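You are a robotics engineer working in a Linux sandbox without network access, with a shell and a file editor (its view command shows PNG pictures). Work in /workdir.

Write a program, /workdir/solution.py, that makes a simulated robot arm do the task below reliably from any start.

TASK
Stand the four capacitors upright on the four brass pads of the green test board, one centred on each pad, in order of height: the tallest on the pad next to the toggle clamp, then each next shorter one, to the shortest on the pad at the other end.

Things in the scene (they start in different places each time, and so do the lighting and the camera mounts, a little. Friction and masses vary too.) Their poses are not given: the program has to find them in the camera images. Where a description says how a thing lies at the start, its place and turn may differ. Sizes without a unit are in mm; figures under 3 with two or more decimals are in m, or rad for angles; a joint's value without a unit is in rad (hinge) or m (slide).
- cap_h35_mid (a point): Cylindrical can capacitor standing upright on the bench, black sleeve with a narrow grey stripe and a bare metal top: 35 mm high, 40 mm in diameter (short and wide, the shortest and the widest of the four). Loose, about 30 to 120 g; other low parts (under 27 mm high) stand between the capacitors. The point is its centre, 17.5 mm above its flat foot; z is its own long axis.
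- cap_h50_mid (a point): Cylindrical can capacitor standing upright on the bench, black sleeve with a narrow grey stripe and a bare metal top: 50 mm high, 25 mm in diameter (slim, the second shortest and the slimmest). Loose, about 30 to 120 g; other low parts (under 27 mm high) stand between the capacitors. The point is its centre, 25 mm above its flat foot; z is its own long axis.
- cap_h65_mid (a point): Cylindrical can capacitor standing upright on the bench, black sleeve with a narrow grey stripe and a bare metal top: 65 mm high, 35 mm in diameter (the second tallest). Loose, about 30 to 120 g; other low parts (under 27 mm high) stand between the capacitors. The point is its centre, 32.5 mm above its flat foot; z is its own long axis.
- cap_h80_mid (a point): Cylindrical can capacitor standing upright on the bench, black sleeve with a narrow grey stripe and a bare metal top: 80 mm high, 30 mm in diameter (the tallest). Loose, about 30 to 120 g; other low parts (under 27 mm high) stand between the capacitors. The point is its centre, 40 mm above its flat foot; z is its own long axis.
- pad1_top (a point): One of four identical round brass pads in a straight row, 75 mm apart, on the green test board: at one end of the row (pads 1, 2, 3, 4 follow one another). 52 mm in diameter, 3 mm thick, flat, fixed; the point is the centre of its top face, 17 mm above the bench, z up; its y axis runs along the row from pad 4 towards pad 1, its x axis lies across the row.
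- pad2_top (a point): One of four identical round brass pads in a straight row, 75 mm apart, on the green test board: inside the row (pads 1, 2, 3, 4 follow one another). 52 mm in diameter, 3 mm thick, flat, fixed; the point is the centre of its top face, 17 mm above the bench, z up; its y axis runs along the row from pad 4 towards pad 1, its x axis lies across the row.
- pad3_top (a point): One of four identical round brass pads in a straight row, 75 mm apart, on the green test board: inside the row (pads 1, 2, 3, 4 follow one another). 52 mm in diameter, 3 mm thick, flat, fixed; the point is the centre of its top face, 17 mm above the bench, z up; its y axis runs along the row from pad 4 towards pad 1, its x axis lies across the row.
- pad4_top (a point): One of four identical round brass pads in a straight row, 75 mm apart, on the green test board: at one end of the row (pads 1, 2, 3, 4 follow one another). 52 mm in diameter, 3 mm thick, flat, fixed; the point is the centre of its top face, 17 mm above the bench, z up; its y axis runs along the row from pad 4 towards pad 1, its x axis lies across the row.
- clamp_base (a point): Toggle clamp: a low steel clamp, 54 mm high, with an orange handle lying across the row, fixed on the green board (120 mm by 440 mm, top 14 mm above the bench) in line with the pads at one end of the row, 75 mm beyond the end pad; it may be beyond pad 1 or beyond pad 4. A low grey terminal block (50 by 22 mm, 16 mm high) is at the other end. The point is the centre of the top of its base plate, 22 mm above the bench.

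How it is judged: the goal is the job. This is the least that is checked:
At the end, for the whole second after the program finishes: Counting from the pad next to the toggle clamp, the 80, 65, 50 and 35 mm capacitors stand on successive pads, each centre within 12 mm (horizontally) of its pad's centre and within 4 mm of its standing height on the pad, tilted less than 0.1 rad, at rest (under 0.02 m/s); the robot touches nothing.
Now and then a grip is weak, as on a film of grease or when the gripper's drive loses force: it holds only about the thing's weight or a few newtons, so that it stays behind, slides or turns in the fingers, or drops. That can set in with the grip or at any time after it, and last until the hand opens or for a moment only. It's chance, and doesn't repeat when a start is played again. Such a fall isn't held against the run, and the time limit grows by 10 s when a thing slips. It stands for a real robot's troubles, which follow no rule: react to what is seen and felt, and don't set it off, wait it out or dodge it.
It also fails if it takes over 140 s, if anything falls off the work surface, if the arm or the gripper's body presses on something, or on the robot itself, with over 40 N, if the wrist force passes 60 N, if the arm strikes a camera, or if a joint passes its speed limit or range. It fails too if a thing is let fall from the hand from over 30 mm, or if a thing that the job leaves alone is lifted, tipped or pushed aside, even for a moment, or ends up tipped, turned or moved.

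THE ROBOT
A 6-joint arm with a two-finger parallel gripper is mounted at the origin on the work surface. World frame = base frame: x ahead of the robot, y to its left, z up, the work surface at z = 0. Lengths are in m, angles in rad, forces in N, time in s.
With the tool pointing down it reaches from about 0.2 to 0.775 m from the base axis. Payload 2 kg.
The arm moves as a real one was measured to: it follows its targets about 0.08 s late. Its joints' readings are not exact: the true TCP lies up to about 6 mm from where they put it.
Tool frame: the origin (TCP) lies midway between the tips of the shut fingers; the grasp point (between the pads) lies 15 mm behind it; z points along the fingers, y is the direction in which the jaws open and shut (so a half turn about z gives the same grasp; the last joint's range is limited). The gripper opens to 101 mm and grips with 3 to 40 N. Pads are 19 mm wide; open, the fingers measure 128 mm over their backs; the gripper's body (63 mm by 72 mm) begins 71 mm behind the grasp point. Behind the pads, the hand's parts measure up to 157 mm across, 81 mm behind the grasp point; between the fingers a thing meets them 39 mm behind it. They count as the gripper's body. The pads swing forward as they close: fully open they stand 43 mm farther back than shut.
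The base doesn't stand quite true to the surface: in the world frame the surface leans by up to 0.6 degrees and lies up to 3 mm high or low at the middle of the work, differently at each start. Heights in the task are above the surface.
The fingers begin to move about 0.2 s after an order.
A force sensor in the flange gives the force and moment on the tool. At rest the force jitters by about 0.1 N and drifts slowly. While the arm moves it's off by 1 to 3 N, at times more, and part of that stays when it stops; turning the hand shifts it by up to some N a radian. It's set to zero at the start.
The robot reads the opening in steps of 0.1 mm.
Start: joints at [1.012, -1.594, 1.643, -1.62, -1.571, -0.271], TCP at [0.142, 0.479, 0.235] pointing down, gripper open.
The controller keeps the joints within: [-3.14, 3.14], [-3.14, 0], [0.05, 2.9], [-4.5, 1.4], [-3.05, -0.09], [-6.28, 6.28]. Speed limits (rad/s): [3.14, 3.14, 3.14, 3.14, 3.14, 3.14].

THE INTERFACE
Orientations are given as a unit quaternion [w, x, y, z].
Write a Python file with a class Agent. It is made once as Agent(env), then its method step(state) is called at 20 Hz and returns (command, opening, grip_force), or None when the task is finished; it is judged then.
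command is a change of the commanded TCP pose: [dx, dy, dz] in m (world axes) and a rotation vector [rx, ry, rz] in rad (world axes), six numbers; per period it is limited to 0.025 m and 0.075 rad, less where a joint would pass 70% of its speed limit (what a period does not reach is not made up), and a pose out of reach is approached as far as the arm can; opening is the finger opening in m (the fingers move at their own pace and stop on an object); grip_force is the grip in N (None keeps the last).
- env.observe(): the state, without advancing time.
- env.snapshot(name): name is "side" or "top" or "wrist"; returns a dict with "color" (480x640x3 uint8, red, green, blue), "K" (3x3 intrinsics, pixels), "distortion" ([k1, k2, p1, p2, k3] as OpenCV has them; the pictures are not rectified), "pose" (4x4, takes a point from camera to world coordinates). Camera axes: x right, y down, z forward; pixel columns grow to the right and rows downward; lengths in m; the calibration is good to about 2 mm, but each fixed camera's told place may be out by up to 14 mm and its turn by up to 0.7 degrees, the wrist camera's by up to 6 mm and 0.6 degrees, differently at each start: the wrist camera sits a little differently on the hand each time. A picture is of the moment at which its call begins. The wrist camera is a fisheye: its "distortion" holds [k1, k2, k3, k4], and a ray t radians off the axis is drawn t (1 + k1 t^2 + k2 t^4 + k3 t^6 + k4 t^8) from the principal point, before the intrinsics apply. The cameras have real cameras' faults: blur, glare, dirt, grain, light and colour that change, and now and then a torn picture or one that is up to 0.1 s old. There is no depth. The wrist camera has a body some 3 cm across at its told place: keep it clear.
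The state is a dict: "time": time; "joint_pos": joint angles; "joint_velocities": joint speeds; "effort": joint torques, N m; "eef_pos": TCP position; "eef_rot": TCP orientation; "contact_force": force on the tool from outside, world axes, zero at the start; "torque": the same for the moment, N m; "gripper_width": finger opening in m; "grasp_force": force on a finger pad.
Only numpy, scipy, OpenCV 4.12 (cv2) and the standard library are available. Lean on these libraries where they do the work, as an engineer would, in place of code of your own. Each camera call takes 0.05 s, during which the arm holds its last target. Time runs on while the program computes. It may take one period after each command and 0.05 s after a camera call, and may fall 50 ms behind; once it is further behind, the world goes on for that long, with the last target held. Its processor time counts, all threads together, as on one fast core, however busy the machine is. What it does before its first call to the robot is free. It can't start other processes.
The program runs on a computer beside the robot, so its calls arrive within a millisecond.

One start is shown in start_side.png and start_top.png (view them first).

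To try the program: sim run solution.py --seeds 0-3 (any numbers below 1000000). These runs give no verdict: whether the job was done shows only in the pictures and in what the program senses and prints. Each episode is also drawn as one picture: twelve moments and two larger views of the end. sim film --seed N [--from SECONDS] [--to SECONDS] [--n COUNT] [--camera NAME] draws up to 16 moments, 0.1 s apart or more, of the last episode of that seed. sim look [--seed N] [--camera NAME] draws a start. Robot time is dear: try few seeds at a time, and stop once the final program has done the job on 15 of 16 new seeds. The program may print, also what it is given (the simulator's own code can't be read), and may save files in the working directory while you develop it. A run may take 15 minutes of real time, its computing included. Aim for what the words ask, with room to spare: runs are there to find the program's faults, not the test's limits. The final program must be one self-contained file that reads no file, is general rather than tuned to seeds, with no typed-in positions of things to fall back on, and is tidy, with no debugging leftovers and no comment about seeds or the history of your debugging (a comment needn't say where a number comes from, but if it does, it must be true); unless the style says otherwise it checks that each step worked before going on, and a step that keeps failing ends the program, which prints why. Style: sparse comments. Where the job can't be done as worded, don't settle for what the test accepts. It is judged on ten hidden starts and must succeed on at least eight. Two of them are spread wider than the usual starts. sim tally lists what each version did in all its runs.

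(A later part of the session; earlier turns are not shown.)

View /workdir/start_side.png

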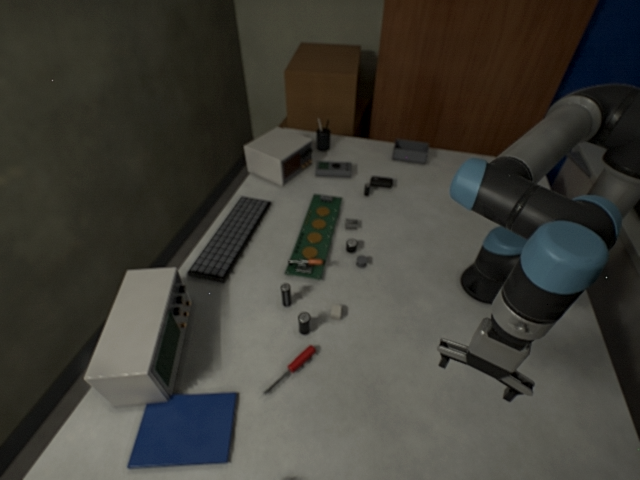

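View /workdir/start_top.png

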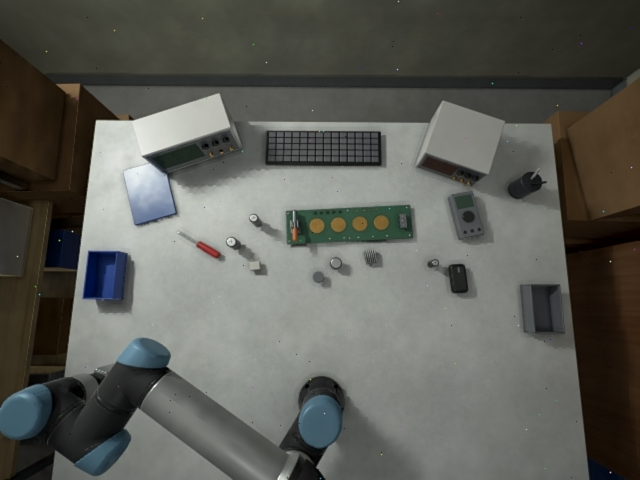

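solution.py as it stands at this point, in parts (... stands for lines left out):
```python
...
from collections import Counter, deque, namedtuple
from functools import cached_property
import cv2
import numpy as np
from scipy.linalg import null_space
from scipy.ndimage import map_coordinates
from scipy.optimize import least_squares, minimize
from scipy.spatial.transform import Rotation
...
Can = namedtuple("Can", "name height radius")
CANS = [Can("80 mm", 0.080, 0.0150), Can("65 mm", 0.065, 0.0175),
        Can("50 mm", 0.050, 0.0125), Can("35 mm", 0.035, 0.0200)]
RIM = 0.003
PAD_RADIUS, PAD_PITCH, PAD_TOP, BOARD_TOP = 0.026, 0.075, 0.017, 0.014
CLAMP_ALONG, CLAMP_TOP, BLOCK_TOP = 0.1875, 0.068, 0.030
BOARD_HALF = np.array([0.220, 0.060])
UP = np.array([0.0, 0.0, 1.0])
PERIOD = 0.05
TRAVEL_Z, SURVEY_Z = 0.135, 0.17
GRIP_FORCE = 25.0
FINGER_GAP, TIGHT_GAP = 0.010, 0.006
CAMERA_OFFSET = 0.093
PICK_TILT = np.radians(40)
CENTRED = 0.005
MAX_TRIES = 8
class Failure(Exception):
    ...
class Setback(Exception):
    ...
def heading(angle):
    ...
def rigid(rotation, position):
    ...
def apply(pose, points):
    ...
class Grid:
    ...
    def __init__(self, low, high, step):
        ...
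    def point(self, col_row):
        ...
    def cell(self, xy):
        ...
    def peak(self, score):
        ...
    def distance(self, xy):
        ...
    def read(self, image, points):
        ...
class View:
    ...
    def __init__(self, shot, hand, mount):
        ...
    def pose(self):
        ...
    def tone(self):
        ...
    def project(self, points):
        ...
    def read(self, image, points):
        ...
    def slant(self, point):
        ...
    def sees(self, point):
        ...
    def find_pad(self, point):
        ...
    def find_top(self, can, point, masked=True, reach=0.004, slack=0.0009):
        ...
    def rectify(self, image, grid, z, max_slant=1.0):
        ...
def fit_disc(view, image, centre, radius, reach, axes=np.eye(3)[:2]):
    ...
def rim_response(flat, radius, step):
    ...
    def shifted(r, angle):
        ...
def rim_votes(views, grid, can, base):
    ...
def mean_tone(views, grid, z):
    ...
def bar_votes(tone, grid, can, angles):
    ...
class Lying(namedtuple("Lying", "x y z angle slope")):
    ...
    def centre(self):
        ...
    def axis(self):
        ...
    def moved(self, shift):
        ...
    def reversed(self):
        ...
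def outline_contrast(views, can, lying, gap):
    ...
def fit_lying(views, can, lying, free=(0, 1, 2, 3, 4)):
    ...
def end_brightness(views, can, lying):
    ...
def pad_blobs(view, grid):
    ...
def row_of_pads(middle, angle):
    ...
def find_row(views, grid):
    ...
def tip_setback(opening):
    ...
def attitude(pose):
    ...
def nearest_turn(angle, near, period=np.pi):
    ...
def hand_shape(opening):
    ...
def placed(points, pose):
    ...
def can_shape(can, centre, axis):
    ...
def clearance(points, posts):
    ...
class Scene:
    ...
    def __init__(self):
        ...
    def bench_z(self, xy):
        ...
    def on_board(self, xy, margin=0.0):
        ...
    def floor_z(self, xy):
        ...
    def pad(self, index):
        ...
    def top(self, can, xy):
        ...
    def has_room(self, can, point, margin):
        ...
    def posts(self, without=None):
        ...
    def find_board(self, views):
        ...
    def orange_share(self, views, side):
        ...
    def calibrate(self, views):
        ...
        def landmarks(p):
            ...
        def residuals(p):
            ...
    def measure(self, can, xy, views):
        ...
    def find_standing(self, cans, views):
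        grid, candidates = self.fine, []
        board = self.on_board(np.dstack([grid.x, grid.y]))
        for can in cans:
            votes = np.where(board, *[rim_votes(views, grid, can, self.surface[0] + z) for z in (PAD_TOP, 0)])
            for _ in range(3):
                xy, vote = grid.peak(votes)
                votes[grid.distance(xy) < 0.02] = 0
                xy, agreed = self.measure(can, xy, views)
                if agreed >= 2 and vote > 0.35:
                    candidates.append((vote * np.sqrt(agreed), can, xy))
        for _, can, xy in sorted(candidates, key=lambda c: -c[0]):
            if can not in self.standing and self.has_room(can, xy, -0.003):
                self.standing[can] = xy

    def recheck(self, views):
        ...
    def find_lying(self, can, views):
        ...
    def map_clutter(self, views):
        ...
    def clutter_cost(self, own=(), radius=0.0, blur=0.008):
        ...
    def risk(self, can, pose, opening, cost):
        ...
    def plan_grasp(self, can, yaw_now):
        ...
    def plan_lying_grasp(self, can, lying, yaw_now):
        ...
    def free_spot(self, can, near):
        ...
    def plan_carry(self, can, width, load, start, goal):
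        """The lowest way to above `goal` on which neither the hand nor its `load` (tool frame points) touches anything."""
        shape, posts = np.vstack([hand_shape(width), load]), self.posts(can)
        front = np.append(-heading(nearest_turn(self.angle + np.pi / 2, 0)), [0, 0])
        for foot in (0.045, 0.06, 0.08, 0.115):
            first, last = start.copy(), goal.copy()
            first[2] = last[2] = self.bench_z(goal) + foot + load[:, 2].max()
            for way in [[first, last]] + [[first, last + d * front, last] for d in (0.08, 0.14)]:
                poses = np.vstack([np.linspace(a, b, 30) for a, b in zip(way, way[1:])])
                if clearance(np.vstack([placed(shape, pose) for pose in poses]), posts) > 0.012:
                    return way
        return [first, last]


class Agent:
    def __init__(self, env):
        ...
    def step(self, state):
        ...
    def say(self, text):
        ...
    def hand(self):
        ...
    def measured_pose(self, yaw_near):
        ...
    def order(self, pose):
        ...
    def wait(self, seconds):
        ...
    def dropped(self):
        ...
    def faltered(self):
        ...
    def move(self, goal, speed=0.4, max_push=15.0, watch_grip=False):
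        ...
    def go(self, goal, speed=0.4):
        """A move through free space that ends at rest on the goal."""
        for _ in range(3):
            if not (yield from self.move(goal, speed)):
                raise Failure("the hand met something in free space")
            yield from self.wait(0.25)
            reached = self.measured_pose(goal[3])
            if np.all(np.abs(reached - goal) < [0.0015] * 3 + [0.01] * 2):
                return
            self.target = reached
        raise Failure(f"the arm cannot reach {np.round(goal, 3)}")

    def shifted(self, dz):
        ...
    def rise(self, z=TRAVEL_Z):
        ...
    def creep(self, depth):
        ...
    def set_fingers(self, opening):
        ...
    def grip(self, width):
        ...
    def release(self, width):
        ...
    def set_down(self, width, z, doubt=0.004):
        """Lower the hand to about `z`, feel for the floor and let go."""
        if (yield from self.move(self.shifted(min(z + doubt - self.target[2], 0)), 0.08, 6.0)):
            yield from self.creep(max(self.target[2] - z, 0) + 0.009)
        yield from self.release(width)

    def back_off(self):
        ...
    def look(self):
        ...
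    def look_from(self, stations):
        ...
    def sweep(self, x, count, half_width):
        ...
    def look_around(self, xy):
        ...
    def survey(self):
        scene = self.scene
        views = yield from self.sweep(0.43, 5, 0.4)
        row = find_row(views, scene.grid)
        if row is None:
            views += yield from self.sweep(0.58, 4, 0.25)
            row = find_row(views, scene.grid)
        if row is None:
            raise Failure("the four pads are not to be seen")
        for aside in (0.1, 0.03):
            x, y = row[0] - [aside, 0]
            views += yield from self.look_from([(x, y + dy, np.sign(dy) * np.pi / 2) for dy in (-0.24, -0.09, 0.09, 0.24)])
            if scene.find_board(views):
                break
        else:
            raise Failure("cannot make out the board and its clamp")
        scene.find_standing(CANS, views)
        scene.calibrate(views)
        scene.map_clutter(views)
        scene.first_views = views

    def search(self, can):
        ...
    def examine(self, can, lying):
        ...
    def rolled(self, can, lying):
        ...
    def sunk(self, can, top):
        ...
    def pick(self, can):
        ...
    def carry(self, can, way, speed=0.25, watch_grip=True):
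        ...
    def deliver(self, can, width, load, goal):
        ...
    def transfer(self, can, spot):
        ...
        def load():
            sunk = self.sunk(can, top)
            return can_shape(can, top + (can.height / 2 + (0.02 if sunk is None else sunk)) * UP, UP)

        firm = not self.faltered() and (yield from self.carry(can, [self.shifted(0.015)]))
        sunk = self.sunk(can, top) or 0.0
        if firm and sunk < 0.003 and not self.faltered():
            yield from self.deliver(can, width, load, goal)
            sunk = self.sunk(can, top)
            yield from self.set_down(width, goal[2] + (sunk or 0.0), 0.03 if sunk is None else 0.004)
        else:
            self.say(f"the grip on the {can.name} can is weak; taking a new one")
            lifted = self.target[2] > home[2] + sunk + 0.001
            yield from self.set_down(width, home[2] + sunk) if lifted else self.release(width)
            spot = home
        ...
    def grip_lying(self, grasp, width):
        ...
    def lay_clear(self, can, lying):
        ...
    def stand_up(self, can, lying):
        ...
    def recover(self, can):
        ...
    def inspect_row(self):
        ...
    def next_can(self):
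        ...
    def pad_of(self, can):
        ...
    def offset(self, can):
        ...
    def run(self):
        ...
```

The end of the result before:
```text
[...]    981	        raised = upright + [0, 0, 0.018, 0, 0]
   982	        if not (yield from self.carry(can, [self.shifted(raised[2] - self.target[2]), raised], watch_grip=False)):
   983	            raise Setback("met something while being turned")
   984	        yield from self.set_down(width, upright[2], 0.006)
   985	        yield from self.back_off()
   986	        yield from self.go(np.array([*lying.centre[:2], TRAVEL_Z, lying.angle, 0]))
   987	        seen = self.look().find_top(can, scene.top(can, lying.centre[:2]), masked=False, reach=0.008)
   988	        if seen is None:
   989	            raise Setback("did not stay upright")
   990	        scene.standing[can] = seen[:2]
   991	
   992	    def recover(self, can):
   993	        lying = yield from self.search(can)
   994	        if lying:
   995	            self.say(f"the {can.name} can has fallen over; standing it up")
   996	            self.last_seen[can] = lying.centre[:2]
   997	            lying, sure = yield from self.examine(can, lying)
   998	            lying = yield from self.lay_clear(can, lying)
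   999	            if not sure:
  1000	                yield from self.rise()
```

```bash
cd /workdir; python3 - <<'E'
exec(open('ed.py').read())
between('''        if (yield from self.move(self.shifted(min(z + doubt''','''        yield from self.release(width)

    def back_off''','''        for _ in range(3):
            if self.dropped() or (yield from self.move(self.shifted(min(z + doubt - self.target[2], 0)), 0.08, 6.0)):
                break
            yield from self.wait(0.2)
        if not self.dropped():
            yield from self.creep(max(self.target[2] - z, 0) + 0.009)
''')
rep('''"""The lowest way to above `goal` on which neither the hand nor its `load` (tool frame points) touches anything."""''','''"""The lowest way to above `goal` that is clear for the hand and its `load` (points in the tool frame)."""''')
rep('''            views += yield from self.look_from([(x, y + dy, np.sign(dy) * np.pi / 2) for dy in (-0.24, -0.09, 0.09, 0.24)])
''','''            stations = [(x, y + dy, np.sign(dy) * np.pi / 2) for dy in (-0.24, -0.09, 0.09, 0.24)]
            views += yield from self.look_from(stations)
''')
rep('''            lifted = self.target[2] > home[2] + sunk + 0.001
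            yield from self.set_down(width, home[2] + sunk) if lifted else self.release(width)
''','''            if self.target[2] > home[2] + sunk + 0.001:
                yield from self.set_down(width, home[2] + sunk)
            else:
                yield from self.release(width)
''')
save()
E
sim run solution.py --seeds 100-103; sim run solution.py --seeds 104-107
```

```text
seed 100: ran (75.27 s, 3.37 s of it while the program computed)
  peaks (forces smoothed over 0.04 s; joint_speed as a share of its limit): {'wrist_N': 5.46, 'joint_speed': 0.49}
  printed:
     60.8 s  the grip on the 35 mm can is weak; taking a new one
     73.9 s  done; off centre by 1.0, 1.8, 0.8, 2.2 mm
seed 101: ran (69.35 s, 3.45 s of it while the program computed)
  peaks (forces smoothed over 0.04 s; joint_speed as a share of its limit): {'wrist_N': 6.25, 'joint_speed': 0.49}
  printed:
     33.1 s  the grip on the 65 mm can is weak; taking a new one
     68.0 s  done; off centre by 1.0, 1.3, 1.2, 1.3 mm
seed 102: ran (65.12 s, 3.52 s of it while the program computed)
  peaks (forces smoothed over 0.04 s; joint_speed as a share of its limit): {'wrist_N': 4.55, 'joint_speed': 0.49}
  printed:
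     63.8 s  done; off centre by 1.6, 1.3, 1.3, 1.2 mm
seed 103: ran (71.59 s, 3.74 s of it while the program computed)
  peaks (forces smoothed over 0.04 s; joint_speed as a share of its limit): {'wrist_N': 4.8, 'joint_speed': 0.49}
  printed:
     46.8 s  the grip on the 50 mm can is weak; taking a new one
     70.2 s  done; off centre by 1.7, 1.4, 1.4, 1.1 mm
seed 100 drawn, picture: /workdir/pics/film_27_100.png
seed 101 drawn, picture: /workdir/pics/film_27_101.png
seed 102 drawn, picture: /workdir/pics/film_27_102.png
seed 103 drawn, picture: /workdir/pics/film_27_103.png
4 run
seed 104: ran (66.1 s, 3.25 s of it while the program computed)
  peaks (forces smoothed over 0.04 s; joint_speed as a share of its limit): {'wrist_N': 5.04, 'joint_speed': 0.48}
  printed:
     64.8 s  done; off centre by 1.0, 1.0, 1.0, 0.8 mm
seed 105: ran (64.41 s, 3.26 s of it while the program computed)
  peaks (forces smoothed over 0.04 s; joint_speed as a share of its limit): {'wrist_N': 5.08, 'joint_speed': 0.48}
  printed:
     63.0 s  done; off centre by 2.0, 1.7, 1.6, 1.7 mm
seed 106: ran (67.5 s, 3.35 s of it while the program computed)
  peaks (forces smoothed over 0.04 s; joint_speed as a share of its limit): {'wrist_N': 5.33, 'joint_speed': 0.47}
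  printed:
     66.1 s  done; off centre by 1.8, 1.8, 1.7, 1.6 mm
seed 107: ran (67.18 s, 3.43 s of it while the program computed)
  peaks (forces smoothed over 0.04 s; joint_speed as a share of its limit): {'wrist_N': 5.37, 'joint_speed': 0.49}
  printed:
     65.8 s  done; off centre by 2.5, 1.5, 1.6, 1.4 mm
seed 104 drawn, picture: /workdir/pics/film_31_104.png
seed 105 drawn, picture: /workdir/pics/film_31_105.png
seed 106 drawn, picture: /workdir/pics/film_31_106.png
seed 107 drawn, picture: /workdir/pics/film_31_107.png
4 run
```

```bash
cd /workdir; sim run solution.py --seeds 108-111; sim run solution.py --seeds 112-115
python3 -c "
import cv2,glob,numpy as np
I=[]
for s in range(100,116):
    im=cv2.imread(glob.glob(f'pics/film_*_{s}.png')[0]); w=im[675:975,150:450].copy(); cv2.putText(w,str(s),(5,20),0,.7,(0,255,255),2); I.append(cv2.resize(w,(450,450)))
cv2.imwrite('m.png',np.vstack([np.hstack(I[i:i+4]) for i in range(0,16,4)]))"
```

View /workdir/m.png

```text
seed 108: ran (67.38 s, 3.43 s of it while the program computed)
  peaks (forces smoothed over 0.04 s; joint_speed as a share of its limit): {'wrist_N': 5.49, 'joint_speed': 0.48}
  printed:
     66.0 s  done; off centre by 1.5, 1.4, 1.5, 1.3 mm
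seed 109: ran (83.36 s, 4.26 s of it while the program computed)
  peaks (forces smoothed over 0.04 s; joint_speed as a share of its limit): {'wrist_N': 5.49, 'joint_speed': 0.48}
  printed:
     34.1 s  the grip on the 80 mm can is weak; taking a new one
     60.2 s  the grip on the 50 mm can is weak; taking a new one
     82.0 s  done; off centre by 1.2, 1.3, 1.4, 1.3 mm
seed 110: ran (64.17 s, 3.62 s of it while the program computed)
  peaks (forces smoothed over 0.04 s; joint_speed as a share of its limit): {'wrist_N': 6.07, 'joint_speed': 0.48}
  printed:
     62.8 s  done; off centre by 1.1, 1.4, 1.4, 1.4 mm
seed 111: ran (68.29 s, 3.54 s of it while the program computed)
  peaks (forces smoothed over 0.04 s; joint_speed as a share of its limit): {'wrist_N': 5.29, 'joint_speed': 0.48}
  printed:
     66.9 s  done; off centre by 1.9, 1.3, 1.4, 1.2 mm
seed 108 drawn, picture: /workdir/pics/film_35_108.png
seed 109 drawn, picture: /workdir/pics/film_35_109.png
seed 110 drawn, picture: /workdir/pics/film_35_110.png
seed 111 drawn, picture: /workdir/pics/film_35_111.png
4 run
seed 112: ran (72.32 s, 3.52 s of it while the program computed)
  peaks (forces smoothed over 0.04 s; joint_speed as a share of its limit): {'wrist_N': 6.43, 'joint_speed': 0.48}
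  printed:
     47.5 s  the grip on the 50 mm can is weak; taking a new one
     71.0 s  done; off centre by 1.1, 1.2, 1.1, 0.7 mm
seed 113: ran (63.15 s, 3.45 s of it while the program computed)
  peaks (forces smoothed over 0.04 s; joint_speed as a share of its limit): {'wrist_N': 5.87, 'joint_speed': 0.48}
  printed:
     61.8 s  done; off centre by 1.4, 1.2, 1.2, 1.2 mm
seed 114: ran (68.18 s, 3.38 s of it while the program computed)
  peaks (forces smoothed over 0.04 s; joint_speed as a share of its limit): {'wrist_N': 5.26, 'joint_speed': 0.49}
  printed:
     66.8 s  done; off centre by 1.9, 1.8, 1.2, 0.7 mm
seed 115: ran (64.4 s, 3.25 s of it while the program computed)
  peaks (forces smoothed over 0.04 s; joint_speed as a share of its limit): {'wrist_N': 4.51, 'joint_speed': 0.48}
  printed:
     63.0 s  done; off centre by 1.4, 1.4, 1.3, 1.4 mm
seed 112 drawn, picture: /workdir/pics/film_39_112.png
seed 113 drawn, picture: /workdir/pics/film_39_113.png
seed 114 drawn, picture: /workdir/pics/film_39_114.png
seed 115 drawn, picture: /workdir/pics/film_39_115.png
4 run
```

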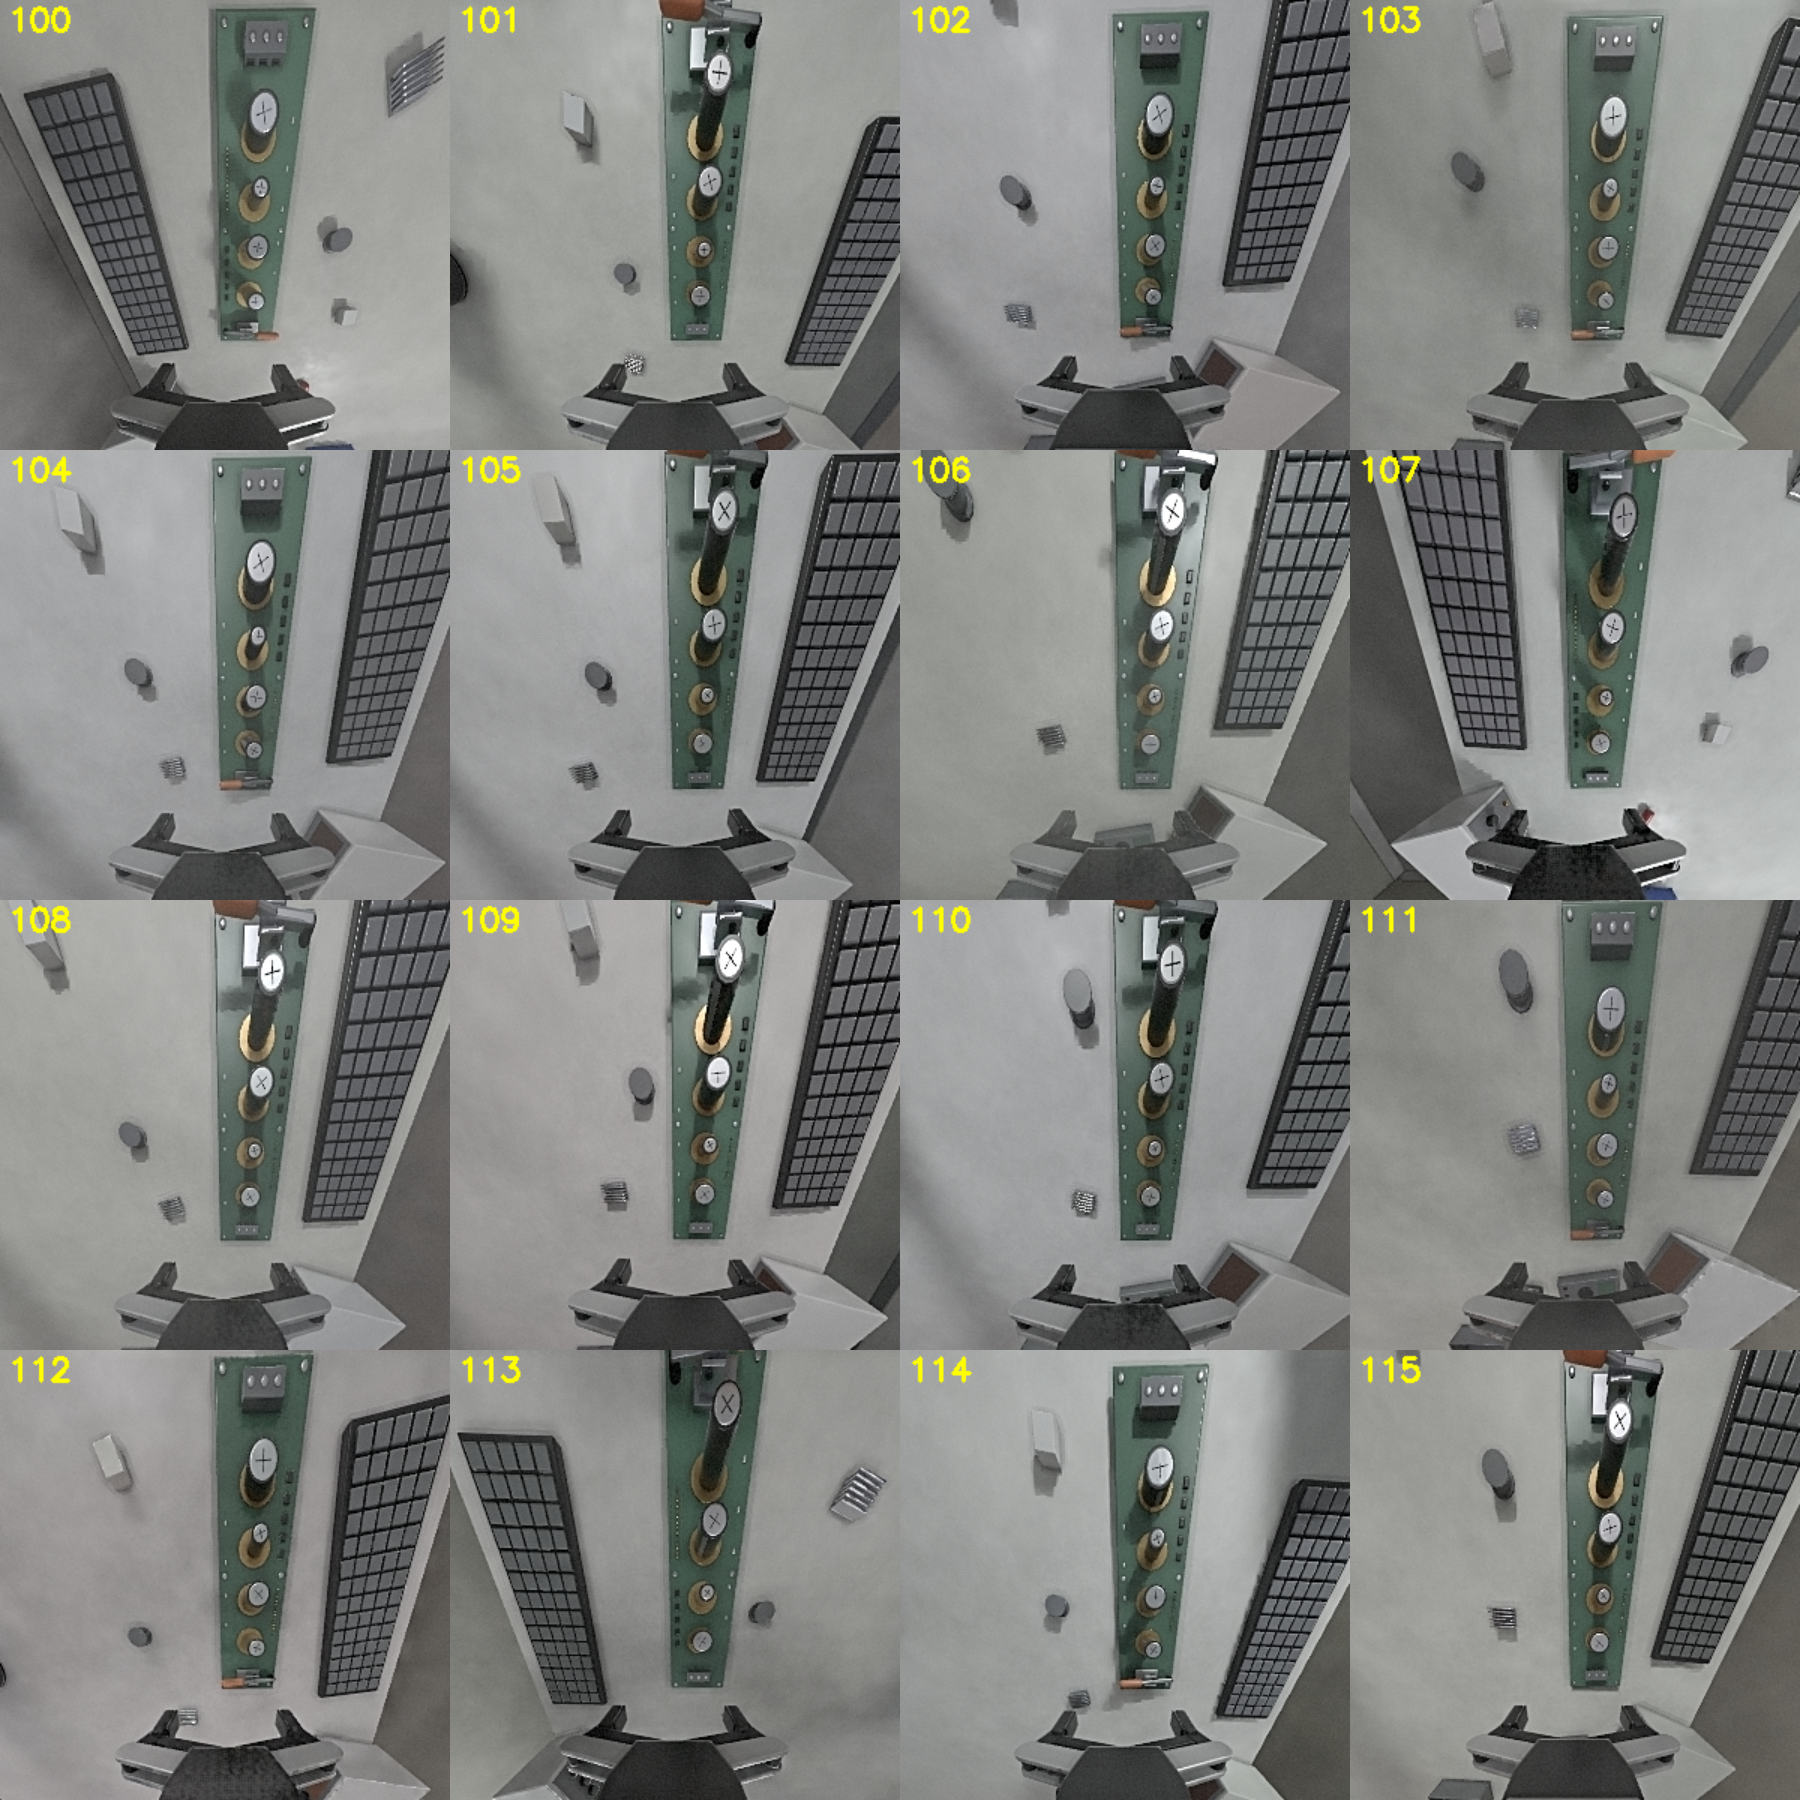

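```bash
cd /workdir; sim film --seed 109 --from 14 --to 36 --n 12 --camera top; sim tally; grep -n -i -e dbg -e seed -e 'open(' solution.py; tail -50 solution.py; rm -rf dev.py c0.py c1.py t1.py t2.py t3.py vis.py exp1.py exp2.py tail.py off.py ed.py o.txt m0.png m1.png m2.png m.png data __pycache__; ls
```

View /workdir/pics/part_3_109.png

```text
picture: /workdir/pics/part_3_109.png
version 1, c0.py: 1 runs, on seeds 1; peak wrist force 0 N, highest fall 0 mm, largest shift of a thing to be left alone 0 mm
version 2, c1.py: 3 runs, on seeds 2,5-6; peak wrist force 1 N, highest fall 0 mm, largest shift of a thing to be left alone 0 mm
version 3, dev.py: 2 runs, on seeds 0-1; peak wrist force 2 N, highest fall 0 mm, largest shift of a thing to be left alone 0 mm
version 4, dev.py: 2 runs, on seeds 0-1; peak wrist force 8 N, highest fall 0 mm, largest shift of a thing to be left alone 0 mm
version 5, dev.py: 2 runs, on seeds 2-3; peak wrist force 43 N, highest fall 0 mm, largest shift of a thing to be left alone 0 mm
version 6, dev.py: 2 runs, on seeds 2-3; peak wrist force 13 N, highest fall 29 mm, largest shift of a thing to be left alone 0 mm
version 7, dev.py: 2 runs, on seeds 4-5; peak wrist force 36 N, highest fall 22 mm, largest shift of a thing to be left alone 0 mm
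version 8, dev.py: 6 runs, on seeds 6-11; peak wrist force 6 N, highest fall 0 mm, largest shift of a thing to be left alone 0 mm
version 9, dev.py: 1 runs, on seeds 12; peak wrist force 6 N, highest fall 21 mm, largest shift of a thing to be left alone 0 mm
version 10, dev.py: 1 runs, on seeds 13; peak wrist force 7 N, highest fall 34 mm, largest shift of a thing to be left alone 0 mm
version 11, dev.py: 1 runs, on seeds 14; peak wrist force 6 N, highest fall 32 mm, largest shift of a thing to be left alone 0 mm
version 12, solution.py as it stands: 16 runs, on seeds 100-115; peak wrist force 6 N, highest fall 0 mm, largest shift of a thing to be left alone 0 mm
        scene = self.scene
        yaw = nearest_turn(scene.angle, self.target[3])
        points = [scene.middle - 0.07 * heading(yaw)[:2] + d * heading(yaw + np.pi / 2)[:2] for d in (-0.05, 0.05)]
        views = yield from self.look_from([(*point, yaw) for point in points])
        self.last_seen.update(scene.standing)
        scene.recheck(views)

    def next_can(self):
        """A can that is missing, else the tallest one whose pad is free for it; None when all are in place."""
        scene = self.scene
        for can in CANS:
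            if can not in scene.standing:
                return can
        astray = [can for can in CANS if self.offset(can) > CENTRED]
        for can in astray:
            if scene.has_room(can, self.pad_of(can), 0.01):
                return can
        if astray:
            raise Failure("the cans stand on each other's pads")
        return None

    def pad_of(self, can):
        return self.scene.pad(CANS.index(can))

    def offset(self, can):
        return np.linalg.norm(self.scene.standing[can] - self.pad_of(can)[:2])

    def run(self):
        scene, tries = self.scene, Counter()
        self.target = self.measured_pose(0.0)
        yield from self.survey()
        while True:
            if self.next_can() is None:
                yield from self.inspect_row()
            can = self.next_can()
            if can is None:
                break
            tries[can] += 1
            if tries[can] > MAX_TRIES:
                raise Failure(f"the {can.name} can is still not on its pad after {MAX_TRIES} tries")
            try:
                if can in scene.standing:
                    yield from self.transfer(can, self.pad_of(can))
                else:
                    yield from self.recover(can)
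            except Setback as setback:
                self.say(f"the {can.name} can {setback}")
                scene.standing.pop(can, None)
                yield from self.back_off()
        self.say("done; off centre by " + ", ".join(f"{1000 * self.offset(can):.1f}" for can in CANS) + " mm")
pics
solution.py
start_side.png
start_top.png
```

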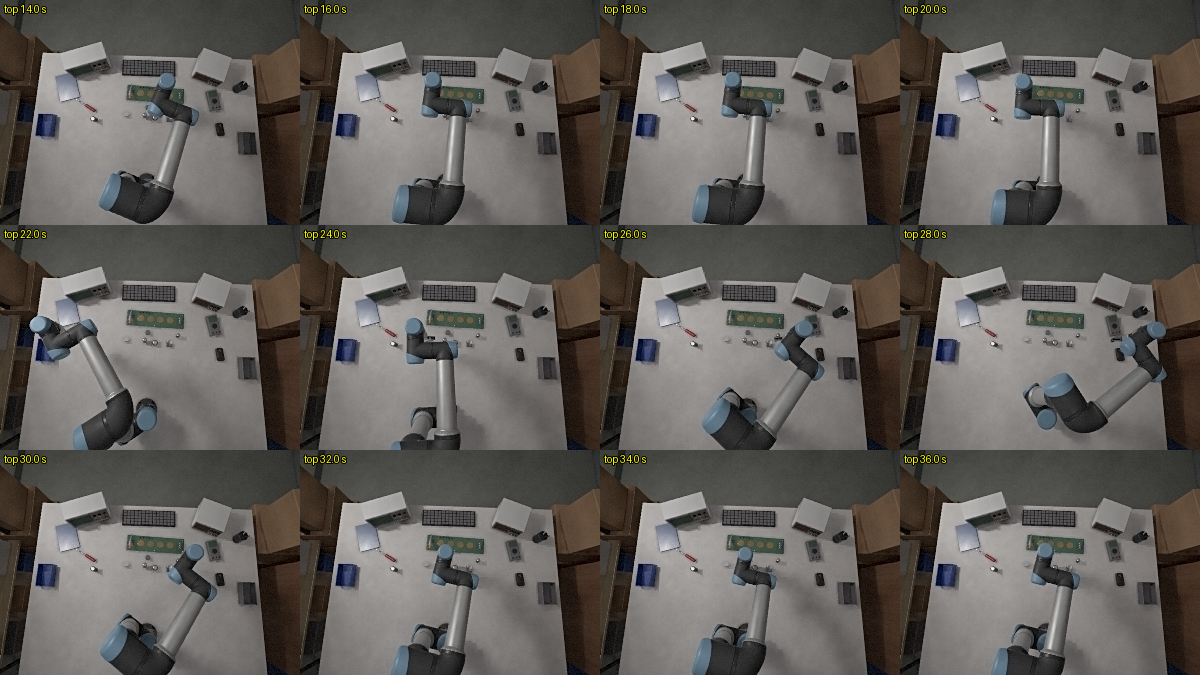

